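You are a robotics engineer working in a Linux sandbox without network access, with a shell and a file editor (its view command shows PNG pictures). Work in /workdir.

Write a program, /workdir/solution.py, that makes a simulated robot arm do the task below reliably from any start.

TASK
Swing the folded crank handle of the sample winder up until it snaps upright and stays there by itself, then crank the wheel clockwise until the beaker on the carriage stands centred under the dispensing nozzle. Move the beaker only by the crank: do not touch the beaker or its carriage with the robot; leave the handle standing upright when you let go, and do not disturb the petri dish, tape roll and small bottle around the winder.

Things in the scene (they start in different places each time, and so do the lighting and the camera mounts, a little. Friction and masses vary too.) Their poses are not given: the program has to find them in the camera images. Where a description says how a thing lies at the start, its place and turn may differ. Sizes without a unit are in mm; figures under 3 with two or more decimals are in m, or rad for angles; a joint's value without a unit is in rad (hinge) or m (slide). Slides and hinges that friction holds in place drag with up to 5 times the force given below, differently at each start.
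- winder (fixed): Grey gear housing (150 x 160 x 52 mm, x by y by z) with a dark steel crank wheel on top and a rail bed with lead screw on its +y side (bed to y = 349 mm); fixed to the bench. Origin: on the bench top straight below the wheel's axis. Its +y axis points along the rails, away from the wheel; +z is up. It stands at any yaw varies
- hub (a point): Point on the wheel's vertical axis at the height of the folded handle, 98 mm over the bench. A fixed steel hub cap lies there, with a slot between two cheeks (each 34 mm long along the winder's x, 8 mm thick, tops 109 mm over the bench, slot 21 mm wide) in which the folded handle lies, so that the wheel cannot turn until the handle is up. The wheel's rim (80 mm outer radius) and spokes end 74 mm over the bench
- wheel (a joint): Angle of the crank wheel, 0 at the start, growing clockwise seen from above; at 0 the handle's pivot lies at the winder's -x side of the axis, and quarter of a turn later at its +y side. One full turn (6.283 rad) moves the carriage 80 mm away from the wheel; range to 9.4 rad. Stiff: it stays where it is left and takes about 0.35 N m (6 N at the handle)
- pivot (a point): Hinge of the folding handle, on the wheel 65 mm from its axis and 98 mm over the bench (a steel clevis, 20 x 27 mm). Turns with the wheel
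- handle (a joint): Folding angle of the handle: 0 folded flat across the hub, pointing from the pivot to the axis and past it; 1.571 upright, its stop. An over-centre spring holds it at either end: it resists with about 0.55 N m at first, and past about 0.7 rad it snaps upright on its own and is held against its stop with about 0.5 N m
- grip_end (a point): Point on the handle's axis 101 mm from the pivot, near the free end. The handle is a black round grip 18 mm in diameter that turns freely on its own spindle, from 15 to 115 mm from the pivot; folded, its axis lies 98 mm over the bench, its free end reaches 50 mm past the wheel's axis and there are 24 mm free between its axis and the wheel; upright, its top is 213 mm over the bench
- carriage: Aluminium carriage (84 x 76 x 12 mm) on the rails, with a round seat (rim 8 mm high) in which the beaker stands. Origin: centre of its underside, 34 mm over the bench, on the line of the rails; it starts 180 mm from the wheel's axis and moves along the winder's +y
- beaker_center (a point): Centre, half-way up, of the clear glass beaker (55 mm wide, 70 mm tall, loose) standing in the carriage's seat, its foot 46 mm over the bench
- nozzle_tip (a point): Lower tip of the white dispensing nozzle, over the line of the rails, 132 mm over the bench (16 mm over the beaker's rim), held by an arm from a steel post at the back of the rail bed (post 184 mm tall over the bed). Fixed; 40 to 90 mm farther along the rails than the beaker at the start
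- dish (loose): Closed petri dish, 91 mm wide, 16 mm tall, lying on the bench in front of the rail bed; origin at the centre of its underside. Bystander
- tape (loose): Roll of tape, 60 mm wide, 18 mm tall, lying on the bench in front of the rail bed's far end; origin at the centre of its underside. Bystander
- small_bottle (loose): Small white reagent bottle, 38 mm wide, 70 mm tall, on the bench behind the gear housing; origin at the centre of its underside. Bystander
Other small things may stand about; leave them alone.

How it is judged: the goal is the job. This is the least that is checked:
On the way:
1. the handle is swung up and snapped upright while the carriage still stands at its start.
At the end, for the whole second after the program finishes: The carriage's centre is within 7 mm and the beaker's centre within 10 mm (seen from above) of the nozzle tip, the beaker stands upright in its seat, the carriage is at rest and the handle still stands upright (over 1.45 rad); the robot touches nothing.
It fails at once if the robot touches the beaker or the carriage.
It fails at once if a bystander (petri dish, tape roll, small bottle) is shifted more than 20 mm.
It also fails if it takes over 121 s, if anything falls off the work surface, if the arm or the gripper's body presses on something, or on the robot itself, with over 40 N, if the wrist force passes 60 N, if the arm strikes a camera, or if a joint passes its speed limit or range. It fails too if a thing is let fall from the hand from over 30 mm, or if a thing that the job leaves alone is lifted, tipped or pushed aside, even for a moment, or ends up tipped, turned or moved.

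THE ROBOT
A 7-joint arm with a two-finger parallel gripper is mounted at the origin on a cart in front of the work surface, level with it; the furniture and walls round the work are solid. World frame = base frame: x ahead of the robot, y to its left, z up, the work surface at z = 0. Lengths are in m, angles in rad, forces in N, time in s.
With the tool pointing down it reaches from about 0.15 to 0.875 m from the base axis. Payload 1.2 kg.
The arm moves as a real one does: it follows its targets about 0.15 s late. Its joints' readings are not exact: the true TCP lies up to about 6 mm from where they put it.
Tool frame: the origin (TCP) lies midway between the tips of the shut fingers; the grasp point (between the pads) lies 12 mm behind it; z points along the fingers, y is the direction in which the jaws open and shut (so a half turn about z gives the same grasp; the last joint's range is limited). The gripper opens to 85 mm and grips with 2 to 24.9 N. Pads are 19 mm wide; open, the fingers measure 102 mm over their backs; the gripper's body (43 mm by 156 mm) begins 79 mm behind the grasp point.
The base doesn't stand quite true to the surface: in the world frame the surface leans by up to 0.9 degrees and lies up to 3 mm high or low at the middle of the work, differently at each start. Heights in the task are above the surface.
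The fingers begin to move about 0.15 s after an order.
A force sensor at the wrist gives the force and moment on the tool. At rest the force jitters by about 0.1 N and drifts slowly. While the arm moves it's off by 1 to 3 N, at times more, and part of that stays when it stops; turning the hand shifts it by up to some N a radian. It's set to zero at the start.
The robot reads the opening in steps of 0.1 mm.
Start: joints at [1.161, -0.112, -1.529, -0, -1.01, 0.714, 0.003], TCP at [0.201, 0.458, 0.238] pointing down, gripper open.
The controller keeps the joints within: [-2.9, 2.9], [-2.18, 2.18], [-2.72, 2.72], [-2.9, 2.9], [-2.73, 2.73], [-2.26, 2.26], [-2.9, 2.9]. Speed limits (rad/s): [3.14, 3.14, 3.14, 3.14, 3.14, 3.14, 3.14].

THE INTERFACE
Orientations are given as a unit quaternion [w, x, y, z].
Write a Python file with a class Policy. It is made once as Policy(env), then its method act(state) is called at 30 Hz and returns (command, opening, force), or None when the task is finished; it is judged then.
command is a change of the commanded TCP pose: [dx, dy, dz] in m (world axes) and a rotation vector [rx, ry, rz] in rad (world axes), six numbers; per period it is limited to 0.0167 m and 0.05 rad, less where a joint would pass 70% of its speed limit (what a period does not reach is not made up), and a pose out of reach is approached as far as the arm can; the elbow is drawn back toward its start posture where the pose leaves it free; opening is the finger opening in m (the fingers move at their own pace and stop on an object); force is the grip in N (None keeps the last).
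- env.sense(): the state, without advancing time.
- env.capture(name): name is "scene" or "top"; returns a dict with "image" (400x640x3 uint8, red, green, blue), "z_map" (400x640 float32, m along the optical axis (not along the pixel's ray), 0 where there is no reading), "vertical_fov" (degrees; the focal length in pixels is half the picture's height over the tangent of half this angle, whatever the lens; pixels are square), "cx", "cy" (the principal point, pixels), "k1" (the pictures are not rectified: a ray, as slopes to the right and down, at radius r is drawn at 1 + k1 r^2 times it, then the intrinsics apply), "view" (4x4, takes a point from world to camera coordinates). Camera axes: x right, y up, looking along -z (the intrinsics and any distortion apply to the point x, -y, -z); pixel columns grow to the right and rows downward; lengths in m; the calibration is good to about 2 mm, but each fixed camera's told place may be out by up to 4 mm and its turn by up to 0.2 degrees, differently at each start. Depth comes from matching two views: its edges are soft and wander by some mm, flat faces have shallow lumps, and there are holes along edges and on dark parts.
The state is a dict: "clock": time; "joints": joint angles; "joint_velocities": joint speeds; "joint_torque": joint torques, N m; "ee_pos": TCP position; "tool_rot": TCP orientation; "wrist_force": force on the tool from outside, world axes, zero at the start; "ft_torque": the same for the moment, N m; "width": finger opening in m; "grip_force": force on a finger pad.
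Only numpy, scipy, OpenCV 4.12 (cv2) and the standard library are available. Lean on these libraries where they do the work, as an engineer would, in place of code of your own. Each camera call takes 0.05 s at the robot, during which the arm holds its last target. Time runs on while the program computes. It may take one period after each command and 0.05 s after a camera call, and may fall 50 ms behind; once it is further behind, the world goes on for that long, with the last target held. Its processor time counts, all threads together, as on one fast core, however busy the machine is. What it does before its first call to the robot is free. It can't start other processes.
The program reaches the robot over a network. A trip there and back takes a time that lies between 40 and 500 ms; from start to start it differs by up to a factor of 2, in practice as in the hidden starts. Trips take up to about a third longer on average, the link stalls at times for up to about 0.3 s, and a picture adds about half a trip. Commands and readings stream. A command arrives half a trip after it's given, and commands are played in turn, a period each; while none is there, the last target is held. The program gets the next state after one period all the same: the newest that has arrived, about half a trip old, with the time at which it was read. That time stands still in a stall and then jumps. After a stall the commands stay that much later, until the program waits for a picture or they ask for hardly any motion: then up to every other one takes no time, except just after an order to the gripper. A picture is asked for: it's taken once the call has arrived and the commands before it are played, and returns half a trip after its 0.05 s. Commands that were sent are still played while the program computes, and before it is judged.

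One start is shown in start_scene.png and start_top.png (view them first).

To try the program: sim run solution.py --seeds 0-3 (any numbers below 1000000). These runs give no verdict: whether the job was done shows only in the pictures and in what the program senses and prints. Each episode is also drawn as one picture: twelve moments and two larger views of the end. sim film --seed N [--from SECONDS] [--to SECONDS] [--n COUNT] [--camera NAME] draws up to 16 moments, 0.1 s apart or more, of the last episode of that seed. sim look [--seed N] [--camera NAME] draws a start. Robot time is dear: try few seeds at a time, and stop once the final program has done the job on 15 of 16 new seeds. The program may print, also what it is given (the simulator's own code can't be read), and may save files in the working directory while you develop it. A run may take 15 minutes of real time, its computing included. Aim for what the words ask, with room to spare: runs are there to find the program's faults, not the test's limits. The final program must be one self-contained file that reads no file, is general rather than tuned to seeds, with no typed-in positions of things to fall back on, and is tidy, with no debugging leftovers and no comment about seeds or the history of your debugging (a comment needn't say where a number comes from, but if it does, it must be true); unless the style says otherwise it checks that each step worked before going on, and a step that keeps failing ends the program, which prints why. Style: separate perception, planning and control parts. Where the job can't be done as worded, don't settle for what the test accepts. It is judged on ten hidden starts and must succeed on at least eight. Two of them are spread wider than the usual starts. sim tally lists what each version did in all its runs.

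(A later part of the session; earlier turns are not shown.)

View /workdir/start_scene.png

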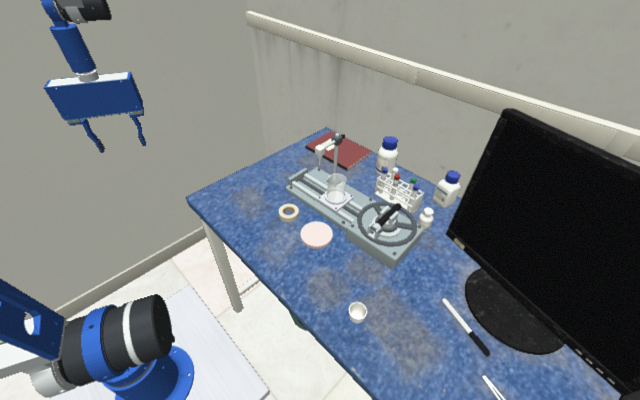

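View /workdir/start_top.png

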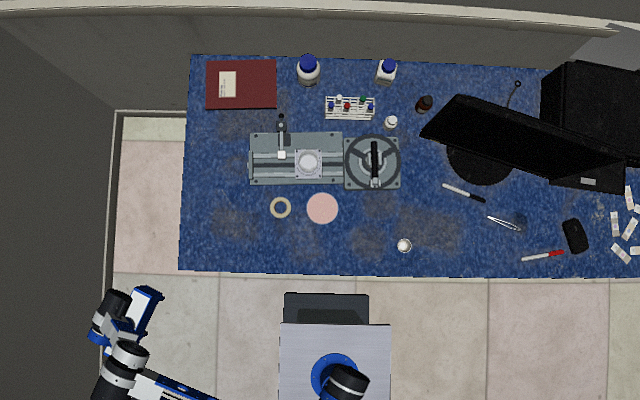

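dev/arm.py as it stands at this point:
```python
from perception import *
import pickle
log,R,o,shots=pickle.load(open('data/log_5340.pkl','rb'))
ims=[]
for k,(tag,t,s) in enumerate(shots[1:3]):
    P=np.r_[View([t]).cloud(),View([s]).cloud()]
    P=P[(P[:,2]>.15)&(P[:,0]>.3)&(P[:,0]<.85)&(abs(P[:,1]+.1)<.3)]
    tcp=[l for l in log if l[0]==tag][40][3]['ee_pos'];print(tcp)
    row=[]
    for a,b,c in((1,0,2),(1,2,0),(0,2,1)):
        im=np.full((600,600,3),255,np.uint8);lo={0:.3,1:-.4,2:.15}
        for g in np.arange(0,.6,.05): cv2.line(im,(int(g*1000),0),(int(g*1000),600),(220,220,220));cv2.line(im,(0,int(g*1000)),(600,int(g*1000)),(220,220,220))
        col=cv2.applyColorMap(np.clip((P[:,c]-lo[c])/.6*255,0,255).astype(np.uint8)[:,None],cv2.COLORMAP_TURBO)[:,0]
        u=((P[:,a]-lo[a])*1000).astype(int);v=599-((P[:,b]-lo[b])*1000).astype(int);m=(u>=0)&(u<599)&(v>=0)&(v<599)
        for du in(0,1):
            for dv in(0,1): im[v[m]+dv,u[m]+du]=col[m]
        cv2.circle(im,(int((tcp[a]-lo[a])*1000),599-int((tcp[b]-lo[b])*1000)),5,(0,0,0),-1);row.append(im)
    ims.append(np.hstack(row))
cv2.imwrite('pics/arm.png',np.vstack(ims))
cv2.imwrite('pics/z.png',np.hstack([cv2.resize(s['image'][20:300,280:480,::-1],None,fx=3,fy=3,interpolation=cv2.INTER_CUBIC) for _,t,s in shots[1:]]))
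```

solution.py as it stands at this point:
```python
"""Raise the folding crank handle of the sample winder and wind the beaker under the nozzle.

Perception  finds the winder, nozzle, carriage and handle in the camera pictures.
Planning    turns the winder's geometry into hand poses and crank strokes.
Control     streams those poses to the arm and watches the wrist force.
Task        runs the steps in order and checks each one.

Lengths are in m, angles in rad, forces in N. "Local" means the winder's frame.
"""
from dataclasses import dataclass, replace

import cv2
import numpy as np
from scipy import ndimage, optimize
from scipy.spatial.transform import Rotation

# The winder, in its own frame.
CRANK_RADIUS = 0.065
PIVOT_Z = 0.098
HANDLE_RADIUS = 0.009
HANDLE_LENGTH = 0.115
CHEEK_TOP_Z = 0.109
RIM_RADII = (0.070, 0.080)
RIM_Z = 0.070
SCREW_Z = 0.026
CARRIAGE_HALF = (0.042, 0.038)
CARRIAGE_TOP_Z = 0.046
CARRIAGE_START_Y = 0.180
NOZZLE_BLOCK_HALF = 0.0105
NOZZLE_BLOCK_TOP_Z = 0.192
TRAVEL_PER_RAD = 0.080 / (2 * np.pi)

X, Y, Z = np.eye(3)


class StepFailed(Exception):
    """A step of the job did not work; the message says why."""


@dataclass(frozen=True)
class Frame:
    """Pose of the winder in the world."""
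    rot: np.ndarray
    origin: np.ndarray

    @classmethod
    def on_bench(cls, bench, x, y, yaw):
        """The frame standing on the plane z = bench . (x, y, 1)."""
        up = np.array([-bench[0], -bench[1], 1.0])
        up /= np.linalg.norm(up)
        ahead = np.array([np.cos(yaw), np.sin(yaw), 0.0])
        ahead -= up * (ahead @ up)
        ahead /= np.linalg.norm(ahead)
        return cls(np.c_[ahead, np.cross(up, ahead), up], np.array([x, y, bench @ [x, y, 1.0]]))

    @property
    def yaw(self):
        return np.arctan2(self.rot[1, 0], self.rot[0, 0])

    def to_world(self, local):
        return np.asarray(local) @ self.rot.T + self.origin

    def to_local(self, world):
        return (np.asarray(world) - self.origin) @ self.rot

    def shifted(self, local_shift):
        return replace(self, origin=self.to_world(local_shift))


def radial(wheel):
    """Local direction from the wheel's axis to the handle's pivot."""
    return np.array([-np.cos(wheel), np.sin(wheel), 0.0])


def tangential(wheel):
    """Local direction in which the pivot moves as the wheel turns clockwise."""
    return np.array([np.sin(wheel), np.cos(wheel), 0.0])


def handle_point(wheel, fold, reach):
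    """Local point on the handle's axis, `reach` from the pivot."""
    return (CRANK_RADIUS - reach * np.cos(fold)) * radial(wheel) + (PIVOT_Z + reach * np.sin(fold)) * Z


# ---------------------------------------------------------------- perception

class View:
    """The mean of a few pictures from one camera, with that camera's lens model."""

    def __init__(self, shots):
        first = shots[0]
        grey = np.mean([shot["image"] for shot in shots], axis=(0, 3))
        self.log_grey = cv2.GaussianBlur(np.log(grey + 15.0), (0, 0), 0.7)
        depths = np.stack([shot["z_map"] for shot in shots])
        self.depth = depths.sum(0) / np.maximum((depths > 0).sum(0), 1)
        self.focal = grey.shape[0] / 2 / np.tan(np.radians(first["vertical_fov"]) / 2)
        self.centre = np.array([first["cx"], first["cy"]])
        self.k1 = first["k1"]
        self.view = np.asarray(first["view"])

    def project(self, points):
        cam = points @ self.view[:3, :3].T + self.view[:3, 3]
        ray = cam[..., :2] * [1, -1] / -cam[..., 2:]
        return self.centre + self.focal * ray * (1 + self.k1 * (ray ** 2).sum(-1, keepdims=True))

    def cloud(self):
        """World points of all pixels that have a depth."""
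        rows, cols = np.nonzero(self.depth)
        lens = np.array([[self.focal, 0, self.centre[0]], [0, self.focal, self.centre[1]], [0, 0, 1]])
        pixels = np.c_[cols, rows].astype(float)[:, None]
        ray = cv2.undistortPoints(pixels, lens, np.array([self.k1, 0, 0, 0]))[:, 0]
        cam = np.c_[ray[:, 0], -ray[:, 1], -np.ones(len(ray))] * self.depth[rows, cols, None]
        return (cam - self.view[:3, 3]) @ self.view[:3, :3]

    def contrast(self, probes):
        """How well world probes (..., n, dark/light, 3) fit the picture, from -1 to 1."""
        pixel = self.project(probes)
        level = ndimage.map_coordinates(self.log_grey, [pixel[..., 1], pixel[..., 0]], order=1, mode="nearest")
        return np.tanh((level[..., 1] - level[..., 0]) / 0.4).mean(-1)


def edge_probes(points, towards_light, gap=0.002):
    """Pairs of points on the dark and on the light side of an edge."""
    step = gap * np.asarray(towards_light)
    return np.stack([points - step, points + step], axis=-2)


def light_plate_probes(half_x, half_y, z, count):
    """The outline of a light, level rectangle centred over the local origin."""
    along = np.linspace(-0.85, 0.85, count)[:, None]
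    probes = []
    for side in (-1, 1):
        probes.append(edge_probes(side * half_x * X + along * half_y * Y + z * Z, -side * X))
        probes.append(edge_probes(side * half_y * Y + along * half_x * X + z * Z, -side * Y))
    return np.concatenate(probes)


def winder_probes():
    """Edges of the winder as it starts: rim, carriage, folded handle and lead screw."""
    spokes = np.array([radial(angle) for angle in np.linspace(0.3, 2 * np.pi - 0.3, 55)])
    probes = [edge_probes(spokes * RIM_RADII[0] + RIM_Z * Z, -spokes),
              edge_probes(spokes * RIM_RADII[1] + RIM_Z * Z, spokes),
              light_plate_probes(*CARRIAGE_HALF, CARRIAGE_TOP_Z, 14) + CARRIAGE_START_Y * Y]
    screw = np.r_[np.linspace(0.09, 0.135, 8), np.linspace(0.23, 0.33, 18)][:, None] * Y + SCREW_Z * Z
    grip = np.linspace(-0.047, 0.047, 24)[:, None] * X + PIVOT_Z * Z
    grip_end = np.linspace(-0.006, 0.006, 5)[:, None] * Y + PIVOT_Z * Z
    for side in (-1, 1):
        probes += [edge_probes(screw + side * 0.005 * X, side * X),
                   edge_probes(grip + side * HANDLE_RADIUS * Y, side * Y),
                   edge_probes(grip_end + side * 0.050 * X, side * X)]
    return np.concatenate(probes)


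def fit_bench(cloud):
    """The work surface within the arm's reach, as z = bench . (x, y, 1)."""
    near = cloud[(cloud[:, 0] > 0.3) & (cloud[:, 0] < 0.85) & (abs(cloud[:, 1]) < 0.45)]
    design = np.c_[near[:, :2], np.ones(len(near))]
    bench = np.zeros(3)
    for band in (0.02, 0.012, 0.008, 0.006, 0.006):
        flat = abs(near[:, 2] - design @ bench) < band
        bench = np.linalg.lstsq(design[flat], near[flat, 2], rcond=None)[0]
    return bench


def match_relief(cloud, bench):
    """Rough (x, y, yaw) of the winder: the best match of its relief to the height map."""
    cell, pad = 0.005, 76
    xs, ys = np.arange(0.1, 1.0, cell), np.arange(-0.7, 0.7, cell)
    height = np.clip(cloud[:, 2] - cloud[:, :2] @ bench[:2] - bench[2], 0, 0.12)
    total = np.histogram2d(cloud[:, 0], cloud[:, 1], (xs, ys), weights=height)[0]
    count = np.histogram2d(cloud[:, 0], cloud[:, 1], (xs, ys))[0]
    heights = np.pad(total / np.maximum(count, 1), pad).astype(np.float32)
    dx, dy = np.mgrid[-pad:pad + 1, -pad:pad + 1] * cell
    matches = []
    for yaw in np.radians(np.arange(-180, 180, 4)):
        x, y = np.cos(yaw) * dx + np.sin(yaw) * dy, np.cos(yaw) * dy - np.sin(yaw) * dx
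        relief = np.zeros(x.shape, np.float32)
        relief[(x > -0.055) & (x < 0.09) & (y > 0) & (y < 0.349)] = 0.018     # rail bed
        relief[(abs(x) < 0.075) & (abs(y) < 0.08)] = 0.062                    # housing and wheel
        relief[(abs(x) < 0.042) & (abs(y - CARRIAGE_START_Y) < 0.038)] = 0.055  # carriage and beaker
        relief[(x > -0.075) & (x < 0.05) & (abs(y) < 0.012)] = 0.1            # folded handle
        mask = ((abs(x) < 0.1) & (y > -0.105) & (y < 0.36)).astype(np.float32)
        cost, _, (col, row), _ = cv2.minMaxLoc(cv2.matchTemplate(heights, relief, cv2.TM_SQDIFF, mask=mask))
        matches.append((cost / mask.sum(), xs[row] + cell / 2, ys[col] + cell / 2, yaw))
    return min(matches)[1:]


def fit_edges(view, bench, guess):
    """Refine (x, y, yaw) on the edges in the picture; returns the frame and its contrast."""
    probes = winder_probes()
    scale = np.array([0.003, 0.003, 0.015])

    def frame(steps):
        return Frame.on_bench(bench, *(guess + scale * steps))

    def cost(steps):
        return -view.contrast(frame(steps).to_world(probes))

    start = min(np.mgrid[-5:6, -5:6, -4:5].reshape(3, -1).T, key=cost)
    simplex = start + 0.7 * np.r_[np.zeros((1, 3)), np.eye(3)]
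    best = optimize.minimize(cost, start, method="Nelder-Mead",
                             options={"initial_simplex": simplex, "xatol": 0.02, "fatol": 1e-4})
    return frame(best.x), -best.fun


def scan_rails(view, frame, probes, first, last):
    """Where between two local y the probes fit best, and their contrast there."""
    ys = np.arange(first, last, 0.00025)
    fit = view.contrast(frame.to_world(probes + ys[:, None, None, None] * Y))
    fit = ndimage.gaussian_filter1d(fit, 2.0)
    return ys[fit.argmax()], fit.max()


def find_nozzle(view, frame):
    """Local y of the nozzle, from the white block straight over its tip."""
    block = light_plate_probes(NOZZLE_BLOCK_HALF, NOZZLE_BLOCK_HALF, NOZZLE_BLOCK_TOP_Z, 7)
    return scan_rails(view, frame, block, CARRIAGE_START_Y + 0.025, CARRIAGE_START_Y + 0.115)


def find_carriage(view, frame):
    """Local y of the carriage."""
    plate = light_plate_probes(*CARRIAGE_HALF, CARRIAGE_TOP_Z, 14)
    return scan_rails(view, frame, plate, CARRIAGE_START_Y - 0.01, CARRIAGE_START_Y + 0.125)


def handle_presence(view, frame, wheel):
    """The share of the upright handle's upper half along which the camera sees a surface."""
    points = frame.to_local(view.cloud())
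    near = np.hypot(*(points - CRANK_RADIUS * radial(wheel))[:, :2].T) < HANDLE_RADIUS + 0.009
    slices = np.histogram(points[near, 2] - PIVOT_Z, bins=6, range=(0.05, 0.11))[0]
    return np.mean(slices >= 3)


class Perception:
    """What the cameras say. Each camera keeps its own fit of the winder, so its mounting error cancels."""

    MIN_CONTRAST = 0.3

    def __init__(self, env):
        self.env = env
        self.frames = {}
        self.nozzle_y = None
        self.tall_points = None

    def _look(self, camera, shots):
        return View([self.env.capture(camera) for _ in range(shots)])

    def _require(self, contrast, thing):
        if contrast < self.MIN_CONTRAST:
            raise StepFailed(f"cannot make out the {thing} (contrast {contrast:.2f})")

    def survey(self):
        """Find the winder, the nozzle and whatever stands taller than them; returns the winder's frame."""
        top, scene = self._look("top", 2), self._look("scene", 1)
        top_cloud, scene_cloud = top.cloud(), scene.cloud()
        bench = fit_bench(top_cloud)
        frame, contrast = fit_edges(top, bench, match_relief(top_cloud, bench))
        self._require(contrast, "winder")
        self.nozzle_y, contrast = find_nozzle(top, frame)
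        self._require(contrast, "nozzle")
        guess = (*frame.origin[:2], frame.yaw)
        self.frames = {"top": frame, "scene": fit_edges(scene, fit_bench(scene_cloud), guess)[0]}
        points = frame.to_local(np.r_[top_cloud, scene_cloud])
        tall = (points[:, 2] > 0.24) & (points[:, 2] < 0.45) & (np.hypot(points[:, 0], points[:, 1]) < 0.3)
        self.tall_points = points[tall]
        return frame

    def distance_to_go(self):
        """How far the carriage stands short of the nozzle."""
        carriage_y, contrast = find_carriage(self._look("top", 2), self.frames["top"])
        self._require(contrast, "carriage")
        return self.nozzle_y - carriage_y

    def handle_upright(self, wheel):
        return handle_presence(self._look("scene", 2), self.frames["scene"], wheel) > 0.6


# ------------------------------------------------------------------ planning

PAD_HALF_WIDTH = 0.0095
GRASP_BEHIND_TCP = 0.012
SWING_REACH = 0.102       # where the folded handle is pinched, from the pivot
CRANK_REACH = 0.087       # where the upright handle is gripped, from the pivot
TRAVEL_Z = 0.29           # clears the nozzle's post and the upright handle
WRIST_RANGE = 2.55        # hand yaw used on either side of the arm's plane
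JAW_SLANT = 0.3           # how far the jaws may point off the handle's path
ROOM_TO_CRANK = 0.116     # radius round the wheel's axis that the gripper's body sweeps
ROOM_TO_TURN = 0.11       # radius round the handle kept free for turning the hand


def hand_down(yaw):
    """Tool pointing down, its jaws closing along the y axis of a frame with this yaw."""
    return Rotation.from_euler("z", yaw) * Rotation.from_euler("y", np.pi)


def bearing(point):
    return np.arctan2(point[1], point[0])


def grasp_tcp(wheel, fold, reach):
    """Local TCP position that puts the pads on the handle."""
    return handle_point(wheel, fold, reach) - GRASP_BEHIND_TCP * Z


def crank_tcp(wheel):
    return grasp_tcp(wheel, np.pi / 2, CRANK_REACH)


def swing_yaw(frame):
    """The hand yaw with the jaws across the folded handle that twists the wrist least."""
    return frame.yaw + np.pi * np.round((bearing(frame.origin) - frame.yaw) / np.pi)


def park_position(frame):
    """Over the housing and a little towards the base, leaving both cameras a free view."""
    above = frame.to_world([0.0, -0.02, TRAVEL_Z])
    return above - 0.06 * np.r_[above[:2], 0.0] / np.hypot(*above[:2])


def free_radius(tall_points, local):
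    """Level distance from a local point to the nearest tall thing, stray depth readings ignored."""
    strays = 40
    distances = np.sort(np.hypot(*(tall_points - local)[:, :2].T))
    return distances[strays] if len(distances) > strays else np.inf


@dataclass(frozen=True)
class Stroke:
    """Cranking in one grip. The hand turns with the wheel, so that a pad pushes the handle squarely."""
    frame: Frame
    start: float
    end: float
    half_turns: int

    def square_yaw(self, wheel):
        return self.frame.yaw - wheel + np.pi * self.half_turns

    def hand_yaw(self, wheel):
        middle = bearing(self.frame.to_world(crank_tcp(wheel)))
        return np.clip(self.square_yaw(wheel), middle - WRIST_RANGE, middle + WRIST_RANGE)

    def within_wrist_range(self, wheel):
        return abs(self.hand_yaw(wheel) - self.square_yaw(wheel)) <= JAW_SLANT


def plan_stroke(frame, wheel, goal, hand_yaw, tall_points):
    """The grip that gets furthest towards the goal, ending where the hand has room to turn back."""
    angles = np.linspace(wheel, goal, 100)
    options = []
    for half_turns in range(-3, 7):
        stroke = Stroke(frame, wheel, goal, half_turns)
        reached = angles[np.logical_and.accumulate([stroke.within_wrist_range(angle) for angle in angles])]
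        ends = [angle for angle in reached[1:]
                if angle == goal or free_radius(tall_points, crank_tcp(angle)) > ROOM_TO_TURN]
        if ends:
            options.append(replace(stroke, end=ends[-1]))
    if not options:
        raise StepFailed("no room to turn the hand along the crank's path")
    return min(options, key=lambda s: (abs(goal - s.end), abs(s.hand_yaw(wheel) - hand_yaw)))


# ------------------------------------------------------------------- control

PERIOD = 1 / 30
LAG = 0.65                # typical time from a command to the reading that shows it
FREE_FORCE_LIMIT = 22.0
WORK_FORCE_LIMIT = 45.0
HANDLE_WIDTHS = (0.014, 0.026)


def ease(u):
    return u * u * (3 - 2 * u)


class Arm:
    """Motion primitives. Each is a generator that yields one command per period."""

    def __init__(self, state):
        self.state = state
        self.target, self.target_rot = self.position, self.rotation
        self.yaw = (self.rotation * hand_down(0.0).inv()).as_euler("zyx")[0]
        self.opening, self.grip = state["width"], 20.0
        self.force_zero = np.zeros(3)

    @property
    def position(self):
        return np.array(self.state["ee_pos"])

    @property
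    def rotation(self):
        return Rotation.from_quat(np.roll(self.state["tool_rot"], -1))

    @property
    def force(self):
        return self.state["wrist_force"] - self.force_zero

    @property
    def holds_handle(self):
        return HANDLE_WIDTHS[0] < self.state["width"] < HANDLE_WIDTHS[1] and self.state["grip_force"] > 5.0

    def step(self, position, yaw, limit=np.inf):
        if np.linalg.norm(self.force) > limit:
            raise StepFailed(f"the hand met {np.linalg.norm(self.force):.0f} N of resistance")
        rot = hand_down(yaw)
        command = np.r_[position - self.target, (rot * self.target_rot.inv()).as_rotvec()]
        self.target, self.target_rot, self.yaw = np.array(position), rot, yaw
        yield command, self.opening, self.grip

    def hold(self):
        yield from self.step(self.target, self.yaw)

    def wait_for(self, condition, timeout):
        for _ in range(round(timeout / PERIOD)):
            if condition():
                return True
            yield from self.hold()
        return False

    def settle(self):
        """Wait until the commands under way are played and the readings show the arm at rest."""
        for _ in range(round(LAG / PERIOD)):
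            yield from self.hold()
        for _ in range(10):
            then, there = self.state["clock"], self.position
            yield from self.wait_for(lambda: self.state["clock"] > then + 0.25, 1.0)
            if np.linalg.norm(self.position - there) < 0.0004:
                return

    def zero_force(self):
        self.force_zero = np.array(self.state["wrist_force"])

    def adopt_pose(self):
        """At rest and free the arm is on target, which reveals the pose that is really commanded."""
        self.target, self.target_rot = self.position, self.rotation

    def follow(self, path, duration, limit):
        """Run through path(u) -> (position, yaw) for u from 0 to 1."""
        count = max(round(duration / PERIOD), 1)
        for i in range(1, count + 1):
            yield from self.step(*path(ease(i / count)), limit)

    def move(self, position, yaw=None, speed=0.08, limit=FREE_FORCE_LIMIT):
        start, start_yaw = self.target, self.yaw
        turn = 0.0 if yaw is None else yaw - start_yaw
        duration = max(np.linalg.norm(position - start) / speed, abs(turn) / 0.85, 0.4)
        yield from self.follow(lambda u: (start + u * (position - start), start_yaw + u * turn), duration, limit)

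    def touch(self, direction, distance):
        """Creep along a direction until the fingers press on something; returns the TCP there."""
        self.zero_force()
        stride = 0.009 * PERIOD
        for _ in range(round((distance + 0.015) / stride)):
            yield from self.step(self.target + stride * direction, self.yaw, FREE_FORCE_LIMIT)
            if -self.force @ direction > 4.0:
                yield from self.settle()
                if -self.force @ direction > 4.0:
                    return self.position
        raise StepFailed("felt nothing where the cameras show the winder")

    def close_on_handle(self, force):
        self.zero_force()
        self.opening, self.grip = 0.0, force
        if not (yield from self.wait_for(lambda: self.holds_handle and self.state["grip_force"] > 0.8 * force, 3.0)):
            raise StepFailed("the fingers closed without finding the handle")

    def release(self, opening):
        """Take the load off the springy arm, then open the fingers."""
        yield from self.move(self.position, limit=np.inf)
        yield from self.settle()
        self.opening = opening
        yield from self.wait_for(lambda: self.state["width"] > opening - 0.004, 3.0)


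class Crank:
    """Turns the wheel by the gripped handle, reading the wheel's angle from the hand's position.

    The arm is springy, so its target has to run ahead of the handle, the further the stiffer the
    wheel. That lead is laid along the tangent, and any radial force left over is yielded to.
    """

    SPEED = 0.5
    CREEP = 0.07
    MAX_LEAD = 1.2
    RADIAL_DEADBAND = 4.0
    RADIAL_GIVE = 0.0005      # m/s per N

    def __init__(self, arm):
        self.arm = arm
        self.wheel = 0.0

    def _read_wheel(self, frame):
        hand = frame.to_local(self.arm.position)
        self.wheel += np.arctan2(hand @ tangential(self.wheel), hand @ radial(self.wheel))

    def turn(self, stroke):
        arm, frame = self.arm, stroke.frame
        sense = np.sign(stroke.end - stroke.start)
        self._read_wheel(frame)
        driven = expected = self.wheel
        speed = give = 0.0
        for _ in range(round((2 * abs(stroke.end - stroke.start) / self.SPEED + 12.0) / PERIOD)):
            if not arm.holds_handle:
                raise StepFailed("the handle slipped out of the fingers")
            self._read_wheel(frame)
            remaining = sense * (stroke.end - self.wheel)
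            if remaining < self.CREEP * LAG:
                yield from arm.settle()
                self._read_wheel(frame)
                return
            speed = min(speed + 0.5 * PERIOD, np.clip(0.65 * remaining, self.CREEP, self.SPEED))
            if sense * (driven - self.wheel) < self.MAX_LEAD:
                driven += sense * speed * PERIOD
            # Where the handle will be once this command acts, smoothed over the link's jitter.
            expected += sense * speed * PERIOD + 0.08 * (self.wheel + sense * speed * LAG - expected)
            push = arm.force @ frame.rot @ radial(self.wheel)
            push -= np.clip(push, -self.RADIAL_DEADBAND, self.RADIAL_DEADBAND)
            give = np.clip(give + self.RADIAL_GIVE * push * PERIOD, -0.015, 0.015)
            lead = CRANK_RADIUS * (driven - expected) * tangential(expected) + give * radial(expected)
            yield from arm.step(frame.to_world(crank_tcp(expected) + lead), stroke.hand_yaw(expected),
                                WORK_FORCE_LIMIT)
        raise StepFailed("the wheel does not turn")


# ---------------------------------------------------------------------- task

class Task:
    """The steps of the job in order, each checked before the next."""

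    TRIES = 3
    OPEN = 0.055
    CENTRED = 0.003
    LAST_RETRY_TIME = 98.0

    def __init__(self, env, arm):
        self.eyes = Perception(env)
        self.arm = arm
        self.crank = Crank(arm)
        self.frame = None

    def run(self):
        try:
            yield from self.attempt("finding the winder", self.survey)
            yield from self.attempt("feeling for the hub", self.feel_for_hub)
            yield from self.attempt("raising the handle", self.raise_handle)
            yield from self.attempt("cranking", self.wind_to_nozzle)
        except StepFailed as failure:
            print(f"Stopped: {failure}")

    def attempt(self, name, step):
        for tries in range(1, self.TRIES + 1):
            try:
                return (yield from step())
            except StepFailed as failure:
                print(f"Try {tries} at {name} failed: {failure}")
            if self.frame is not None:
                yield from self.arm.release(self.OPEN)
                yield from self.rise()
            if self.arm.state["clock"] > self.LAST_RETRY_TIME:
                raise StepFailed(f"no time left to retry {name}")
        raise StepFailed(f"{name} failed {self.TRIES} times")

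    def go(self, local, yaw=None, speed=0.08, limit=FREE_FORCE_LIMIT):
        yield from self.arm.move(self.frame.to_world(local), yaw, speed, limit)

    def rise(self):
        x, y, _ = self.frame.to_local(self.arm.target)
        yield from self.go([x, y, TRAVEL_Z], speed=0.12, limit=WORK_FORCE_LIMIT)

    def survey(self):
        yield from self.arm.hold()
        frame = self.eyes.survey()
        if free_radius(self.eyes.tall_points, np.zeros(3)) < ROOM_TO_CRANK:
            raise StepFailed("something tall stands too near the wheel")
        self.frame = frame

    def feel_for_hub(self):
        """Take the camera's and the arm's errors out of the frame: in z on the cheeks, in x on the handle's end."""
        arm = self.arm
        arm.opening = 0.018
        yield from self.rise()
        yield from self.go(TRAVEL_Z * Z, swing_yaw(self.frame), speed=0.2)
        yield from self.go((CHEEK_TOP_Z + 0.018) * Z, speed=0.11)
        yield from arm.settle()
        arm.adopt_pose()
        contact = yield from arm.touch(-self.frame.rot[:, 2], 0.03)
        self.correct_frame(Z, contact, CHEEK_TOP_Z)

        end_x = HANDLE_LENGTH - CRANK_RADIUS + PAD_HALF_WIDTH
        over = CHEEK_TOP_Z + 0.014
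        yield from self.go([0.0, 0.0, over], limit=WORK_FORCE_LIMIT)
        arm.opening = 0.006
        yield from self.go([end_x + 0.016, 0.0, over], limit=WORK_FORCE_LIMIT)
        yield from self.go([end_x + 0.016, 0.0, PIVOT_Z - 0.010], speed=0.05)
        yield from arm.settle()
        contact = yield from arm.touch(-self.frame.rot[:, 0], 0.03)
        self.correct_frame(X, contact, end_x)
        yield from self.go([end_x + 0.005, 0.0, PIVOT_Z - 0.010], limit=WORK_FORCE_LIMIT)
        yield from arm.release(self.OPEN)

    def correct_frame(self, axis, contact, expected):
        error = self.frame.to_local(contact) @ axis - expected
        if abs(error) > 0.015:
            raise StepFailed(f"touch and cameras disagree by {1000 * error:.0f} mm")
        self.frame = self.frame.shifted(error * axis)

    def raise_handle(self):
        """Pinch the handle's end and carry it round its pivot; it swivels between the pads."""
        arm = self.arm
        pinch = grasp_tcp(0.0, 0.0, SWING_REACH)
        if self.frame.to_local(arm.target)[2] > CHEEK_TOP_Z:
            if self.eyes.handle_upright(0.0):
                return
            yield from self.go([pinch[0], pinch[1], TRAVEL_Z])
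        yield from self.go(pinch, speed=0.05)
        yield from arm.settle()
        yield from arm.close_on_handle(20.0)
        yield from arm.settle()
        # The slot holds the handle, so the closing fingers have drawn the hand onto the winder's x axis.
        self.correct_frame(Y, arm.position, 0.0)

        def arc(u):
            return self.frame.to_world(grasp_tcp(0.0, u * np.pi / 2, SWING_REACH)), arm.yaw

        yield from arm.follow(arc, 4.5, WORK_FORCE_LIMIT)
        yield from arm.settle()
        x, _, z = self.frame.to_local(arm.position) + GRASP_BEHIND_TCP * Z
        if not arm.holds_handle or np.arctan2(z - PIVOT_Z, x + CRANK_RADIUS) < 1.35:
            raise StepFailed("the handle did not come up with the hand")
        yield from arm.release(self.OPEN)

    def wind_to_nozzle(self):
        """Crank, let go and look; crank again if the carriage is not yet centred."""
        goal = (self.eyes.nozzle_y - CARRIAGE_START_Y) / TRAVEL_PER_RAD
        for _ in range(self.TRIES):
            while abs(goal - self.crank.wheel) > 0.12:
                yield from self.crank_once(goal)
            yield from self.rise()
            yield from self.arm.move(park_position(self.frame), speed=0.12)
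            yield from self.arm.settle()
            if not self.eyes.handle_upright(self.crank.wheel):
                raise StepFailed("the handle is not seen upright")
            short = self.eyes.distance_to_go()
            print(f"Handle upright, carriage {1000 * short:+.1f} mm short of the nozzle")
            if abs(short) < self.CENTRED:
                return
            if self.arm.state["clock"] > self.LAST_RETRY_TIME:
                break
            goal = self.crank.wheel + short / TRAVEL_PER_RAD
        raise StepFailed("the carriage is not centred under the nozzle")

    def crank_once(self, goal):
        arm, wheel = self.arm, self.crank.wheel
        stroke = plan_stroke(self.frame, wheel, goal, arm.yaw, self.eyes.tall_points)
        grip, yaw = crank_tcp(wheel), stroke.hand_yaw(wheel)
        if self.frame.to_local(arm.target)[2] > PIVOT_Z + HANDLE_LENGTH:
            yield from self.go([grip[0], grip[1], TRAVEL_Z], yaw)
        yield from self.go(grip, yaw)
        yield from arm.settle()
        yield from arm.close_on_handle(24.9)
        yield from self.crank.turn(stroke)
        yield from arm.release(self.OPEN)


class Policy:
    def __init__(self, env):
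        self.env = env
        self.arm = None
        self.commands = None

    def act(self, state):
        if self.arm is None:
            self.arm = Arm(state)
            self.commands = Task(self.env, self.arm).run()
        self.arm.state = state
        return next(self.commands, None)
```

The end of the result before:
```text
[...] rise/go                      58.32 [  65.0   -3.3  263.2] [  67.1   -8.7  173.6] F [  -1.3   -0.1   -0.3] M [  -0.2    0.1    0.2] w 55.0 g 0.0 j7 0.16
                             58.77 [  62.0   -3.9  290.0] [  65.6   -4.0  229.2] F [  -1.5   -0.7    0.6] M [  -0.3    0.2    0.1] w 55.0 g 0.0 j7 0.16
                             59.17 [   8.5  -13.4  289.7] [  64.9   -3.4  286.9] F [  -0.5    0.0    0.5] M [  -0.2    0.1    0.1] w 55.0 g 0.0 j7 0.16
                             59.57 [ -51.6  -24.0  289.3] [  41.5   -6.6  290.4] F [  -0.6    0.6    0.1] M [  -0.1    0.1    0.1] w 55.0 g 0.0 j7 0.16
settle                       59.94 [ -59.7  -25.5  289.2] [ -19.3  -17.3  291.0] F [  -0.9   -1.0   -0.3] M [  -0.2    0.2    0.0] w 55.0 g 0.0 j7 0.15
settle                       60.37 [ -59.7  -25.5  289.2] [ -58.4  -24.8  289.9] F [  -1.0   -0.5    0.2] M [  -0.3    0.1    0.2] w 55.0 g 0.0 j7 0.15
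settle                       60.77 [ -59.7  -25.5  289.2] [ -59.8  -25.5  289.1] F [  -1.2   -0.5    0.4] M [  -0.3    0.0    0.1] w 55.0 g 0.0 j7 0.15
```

```bash
cd /workdir; cat > dev/surrogate.py <<'E'
import sys;sys.path.insert(0,'.')
from solution import *
from collections import deque
# quasi-static model: anisotropic springy arm, transport delay, Coulomb wheel
def run(drag,k,delay,start,end,cerr):
    F=Frame.on_bench(np.zeros(3),.55,0,0);th=start;K=np.diag([k[0],k[1],1500.])
    def st(t,f): return dict(clock=t,ee_pos=F.to_world(crank_tcp(th))+cerr,tool_rot=np.roll(hand_down(0).as_quat(),1),wrist_force=f,width=.0176,grip_force=24.)
    s=st(0,np.zeros(3));arm=Arm(s);c=Crank(arm);c.wheel=start
    q=deque([s]*round(delay*30));g=c.turn(Stroke(F,start,end,0));x=arm.target.copy();fr=[];fm=0;t=0
    try:
        while True:
            arm.state=q.popleft()
            if next(g,None) is None:break
            x+=.22*(arm.target-x);t+=1/30
            for i in range(400):
                f=K@(x-F.to_world(crank_tcp(th))-cerr);ft=f@tangential(th)
                if abs(ft)<=drag:break
                th+=np.sign(ft)*.0005
            fr.append(f@radial(th));fm=max(fm,np.linalg.norm(f));q.append(st(t,-f))
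    except StepFailed as e: print('FAIL',e,end=' ')
    print('drag %d k %s delay %.1f: t %.1f err %.3f radial %.1f..%.1f peak %.1f'%(drag,k,delay,t,th-end,min(fr),max(fr),fm))
for drag in(6,15,28):
    for k in((1000,600),(2000,500),(2000,1500)):
        for delay in(.3,.8):
            run(drag,k,delay,0,3.1,np.array([.001,-.001,0]))
run(28,(1000,600),.6,3,2.7,np.zeros(3));run(28,(1000,600),.6,1,6,np.zeros(3))
E
python3 dev/surrogate.py
python3 - <<'E'
import sys,pickle,glob;sys.path.insert(0,'.')
from solution import *
from scipy.signal import find_peaks
for f in sorted(glob.glob('data/cap*')):
    d=pickle.load(open(f,'rb'))
    class E:
        def capture(s,n): return d[n][0]
    p=Perception(E());F=p.survey();V=View(d['top'][:2])
    ys=np.arange(.205,.295,.00025);b=light_plate_probes(.0105,.0105,.192,7)
    s=V.contrast(F.to_world(b+ys[:,None,None,None]*Y));m=abs(ys-p.nozzle_y)>.008
    print('%.1f best %.2f runner-up %.2f | carriage at start top %.1f scene %.1f'%(p.nozzle_y*1e3,s.max(),s[m].max(),find_carriage(V,F)[0]*1e3,find_carriage(View(d['scene']),p.frames['scene'])[0]*1e3))
E
```

```text
drag 6 k (1000, 600) delay 0.3: t 9.9 err -0.033 radial -1.0..1.0 peak 6.1
drag 6 k (1000, 600) delay 0.8: t 9.3 err 0.056 radial -0.6..2.1 peak 6.3
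drag 6 k (2000, 500) delay 0.3: t 10.2 err -0.036 radial -3.5..3.6 peak 7.0
drag 6 k (2000, 500) delay 0.8: t 9.5 err 0.028 radial -3.4..4.3 peak 7.4
drag 6 k (2000, 1500) delay 0.3: t 9.6 err -0.034 radial -2.0..2.1 peak 6.4
drag 6 k (2000, 1500) delay 0.8: t 9.0 err 0.066 radial -0.0..2.6 peak 6.5
drag 15 k (1000, 600) delay 0.3: t 10.4 err -0.034 radial -4.8..1.9 peak 15.7
drag 15 k (1000, 600) delay 0.8: t 9.8 err 0.040 radial -4.7..4.6 peak 15.7
drag 15 k (2000, 500) delay 0.3: t 11.1 err -0.035 radial -13.5..10.0 peak 20.2
drag 15 k (2000, 500) delay 0.8: t 10.6 err 0.020 radial -13.7..12.3 peak 20.3
drag 15 k (2000, 1500) delay 0.3: t 9.8 err -0.034 radial -2.2..2.0 peak 15.2
drag 15 k (2000, 1500) delay 0.8: t 9.2 err 0.061 radial -0.4..3.9 peak 15.5
drag 28 k (1000, 600) delay 0.3: t 11.3 err -0.036 radial -14.4..5.3 peak 31.5
drag 28 k (1000, 600) delay 0.8: t 10.6 err 0.027 radial -14.9..10.4 peak 31.7
drag 28 k (2000, 500) delay 0.3: t 12.3 err -0.036 radial -31.5..18.5 peak 42.1
FAIL the hand met 45 N of resistance drag 28 k (2000, 500) delay 0.8: t 3.1 err -2.486 radial -38.3..2.0 peak 47.2
drag 28 k (2000, 1500) delay 0.3: t 10.1 err -0.033 radial -4.6..2.0 peak 28.4
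drag 28 k (2000, 1500) delay 0.8: t 9.5 err 0.059 radial -4.5..6.0 peak 28.6
drag 28 k (1000, 600) delay 0.6: t 6.7 err -0.026 radial -9.2..-0.0 peak 29.5
drag 28 k (1000, 600) delay 0.6: t 14.6 err -0.008 radial -10.9..6.6 peak 30.0
225.0 best 0.64 runner-up 0.27 | carriage at start top 179.2 scene 178.8
253.3 best 0.73 runner-up 0.37 | carriage at start top 180.5 scene 179.8
267.5 best 0.59 runner-up 0.30 | carriage at start top 180.5 scene 179.0
220.8 best 0.69 runner-up 0.26 | carriage at start top 178.5 scene 177.5
269.5 best 0.83 runner-up 0.35 | carriage at start top 179.5 scene 178.2
243.8 best 0.81 runner-up 0.40 | carriage at start top 179.8 scene 176.8
247.0 best 0.78 runner-up 0.23 | carriage at start top 179.5 scene 177.5
225.5 best 0.73 runner-up 0.39 | carriage at start top 179.2 scene 178.0
```

```bash
cd /workdir; python3 - <<'E'
s=open('dev/rest.py').read()
def rep(a,b):
    global s
    assert s.count(a)==1,a
    s=s.replace(a,b)
rep('''That lead is laid along the tangent, and any radial force left over is yielded to.''','''That lead is laid along the tangent, and any radial or vertical force is yielded to.''')
rep('''    MAX_LEAD = 1.2
    RADIAL_DEADBAND = 4.0
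    RADIAL_GIVE = 0.0005      # m/s per N
''','''    MAX_LEAD = 1.2
    EASY_DRAG = 12.0          # a wheel that drags more is turned more slowly
    DEADBAND = 4.0
    GIVE = 0.0005             # m/s per N
''')
rep("        speed = give = 0.0\n","        speed, give = 0.0, np.zeros(2)\n")
rep('''            speed = min(speed + 0.5 * PERIOD, np.clip(0.65 * remaining, self.CREEP, self.SPEED))
''','''            force = arm.force @ frame.rot
            top_speed = self.SPEED * max(self.EASY_DRAG / max(abs(force @ tangential(self.wheel)), self.EASY_DRAG), 0.6)
            speed = min(speed + 0.5 * PERIOD, np.clip(0.65 * remaining, self.CREEP, top_speed))
'''.replace('''            top_speed = self.SPEED * max(self.EASY_DRAG / max(abs(force @ tangential(self.wheel)), self.EASY_DRAG), 0.6)
''','''            drag = abs(force @ tangential(self.wheel))
            top_speed = self.SPEED * np.interp(drag, (self.EASY_DRAG, 2 * self.EASY_DRAG), (1.0, 0.6))
'''))
rep('''            push = arm.force @ frame.rot @ radial(self.wheel)
            push -= np.clip(push, -self.RADIAL_DEADBAND, self.RADIAL_DEADBAND)
            give = np.clip(give + self.RADIAL_GIVE * push * PERIOD, -0.015, 0.015)
            lead = CRANK_RADIUS * (driven - expected) * tangential(expected) + give * radial(expected)
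''','''            push = np.array([radial(self.wheel), Z]) @ force
            push -= np.clip(push, -self.DEADBAND, self.DEADBAND)
            give = np.clip(give + self.GIVE * push * PERIOD, -0.015, 0.015)
            lead = CRANK_RADIUS * (driven - expected) * tangential(expected) + give @ [radial(expected), Z]
''')
rep("WORK_FORCE_LIMIT = 45.0","WORK_FORCE_LIMIT = 48.0")
s=s.replace("end_x + 0.016","end_x + 0.019")
rep("contact = yield from arm.touch(-self.frame.rot[:, 0], 0.03)","contact = yield from arm.touch(-self.frame.rot[:, 0], 0.05)")
rep("contact = yield from arm.touch(-self.frame.rot[:, 2], 0.03)","contact = yield from arm.touch(-self.frame.rot[:, 2], 0.045)")
rep("round((distance + 0.015) / stride)","round(distance / stride)")
rep("abs(error) > 0.015","abs(error) > 0.018")
rep('''            while abs(goal - self.crank.wheel) > 0.12:
                yield from self.crank_once(goal)
''','''            for _ in range(self.MAX_STROKES):
                if abs(goal - self.crank.wheel) > self.WHEEL_TOLERANCE:
                    yield from self.crank_once(goal)
''')
rep('''    CENTRED = 0.003
''','''    MAX_STROKES = 5
    WHEEL_TOLERANCE = 0.12
    CENTRED = 0.003
''')
rep('''carriage {1000 * short:+.1f} mm short of the nozzle''','''carriage {1000 * abs(short):.1f} mm from the nozzle''')
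open('dev/rest.py','w').write(s)
E
cat dev/perception.py dev/rest.py > solution.py; cat solution.py dev/wrap.py > dev/logged.py
python3 dev/surrogate.py | tail -8
cat dev/logged.py - > dev/stress.py <<'E'
_co=Task.crank_once;N=[0]
def co(s,goal):
    N[0]+=1
    yield from _co(s,-.8 if N[0]==1 else goal)
Task.crank_once=co
_sv=Perception.survey;_d=Perception.distance_to_go
def sv(s):
    f=_sv(s);s.true=s.nozzle_y;s.nozzle_y+=.006;return f
def dg(s): s.nozzle_y=s.true;return _d(s)
Perception.survey=sv;Perception.distance_to_go=dg
E
sim run dev/stress.py --seeds 3
```

```text
drag 28 k (1000, 600) delay 0.3: t 14.8 err -0.034 radial -12.3..5.4 peak 30.5
drag 28 k (1000, 600) delay 0.8: t 14.2 err 0.017 radial -14.8..7.6 peak 31.7
drag 28 k (2000, 500) delay 0.3: t 15.2 err -0.033 radial -25.0..14.8 peak 36.6
drag 28 k (2000, 500) delay 0.8: t 14.8 err 0.049 radial -37.9..18.8 peak 47.2
drag 28 k (2000, 1500) delay 0.3: t 13.6 err -0.033 radial -3.7..2.0 peak 28.2
drag 28 k (2000, 1500) delay 0.8: t 13.1 err 0.032 radial -4.4..4.7 peak 28.4
drag 28 k (1000, 600) delay 0.6: t 6.7 err -0.026 radial -9.2..-0.0 peak 29.5
drag 28 k (1000, 600) delay 0.6: t 20.8 err -0.008 radial -10.9..6.5 peak 30.0
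seed 3: ran (50.91 s, 1.27 s of it while the program computed)
  peaks (forces smoothed over 0.04 s; joint_speed as a share of its limit): {'wrist_N': 43.47, 'joint_speed': 0.41}
  printed:
      winder contrast 0.61
      nozzle contrast 0.63
      corr [0. 0. 1.] -0.8
      corr [1. 0. 0.] 2.5
      corr [0. 1. 0.] 1.7
      stroke 0.00 -> -0.80 (goal -0.80) k=0
    Try 1 at cranking failed: the handle slipped out of the fingers
      stroke -0.25 -> 2.63 (goal 4.01) k=0
    Try 2 at cranking failed: the hand met 25 N of resistance
      stroke -0.25 -> 2.63 (goal 4.01) k=0
    Try 3 at cranking failed: the hand met 29 N of resistance
    Stopped: cranking failed 3 times
      data/run_49244.pkl [ 0.495 -0.13   0.   ] yaw -0.41 room 0.212 noz 231.0 wheel-based 176.8 scene: noz 228.0 car 178.8 j7max 0.49
seed 3 drawn, picture: /workdir/pics/film_15_3.png
1 run
```

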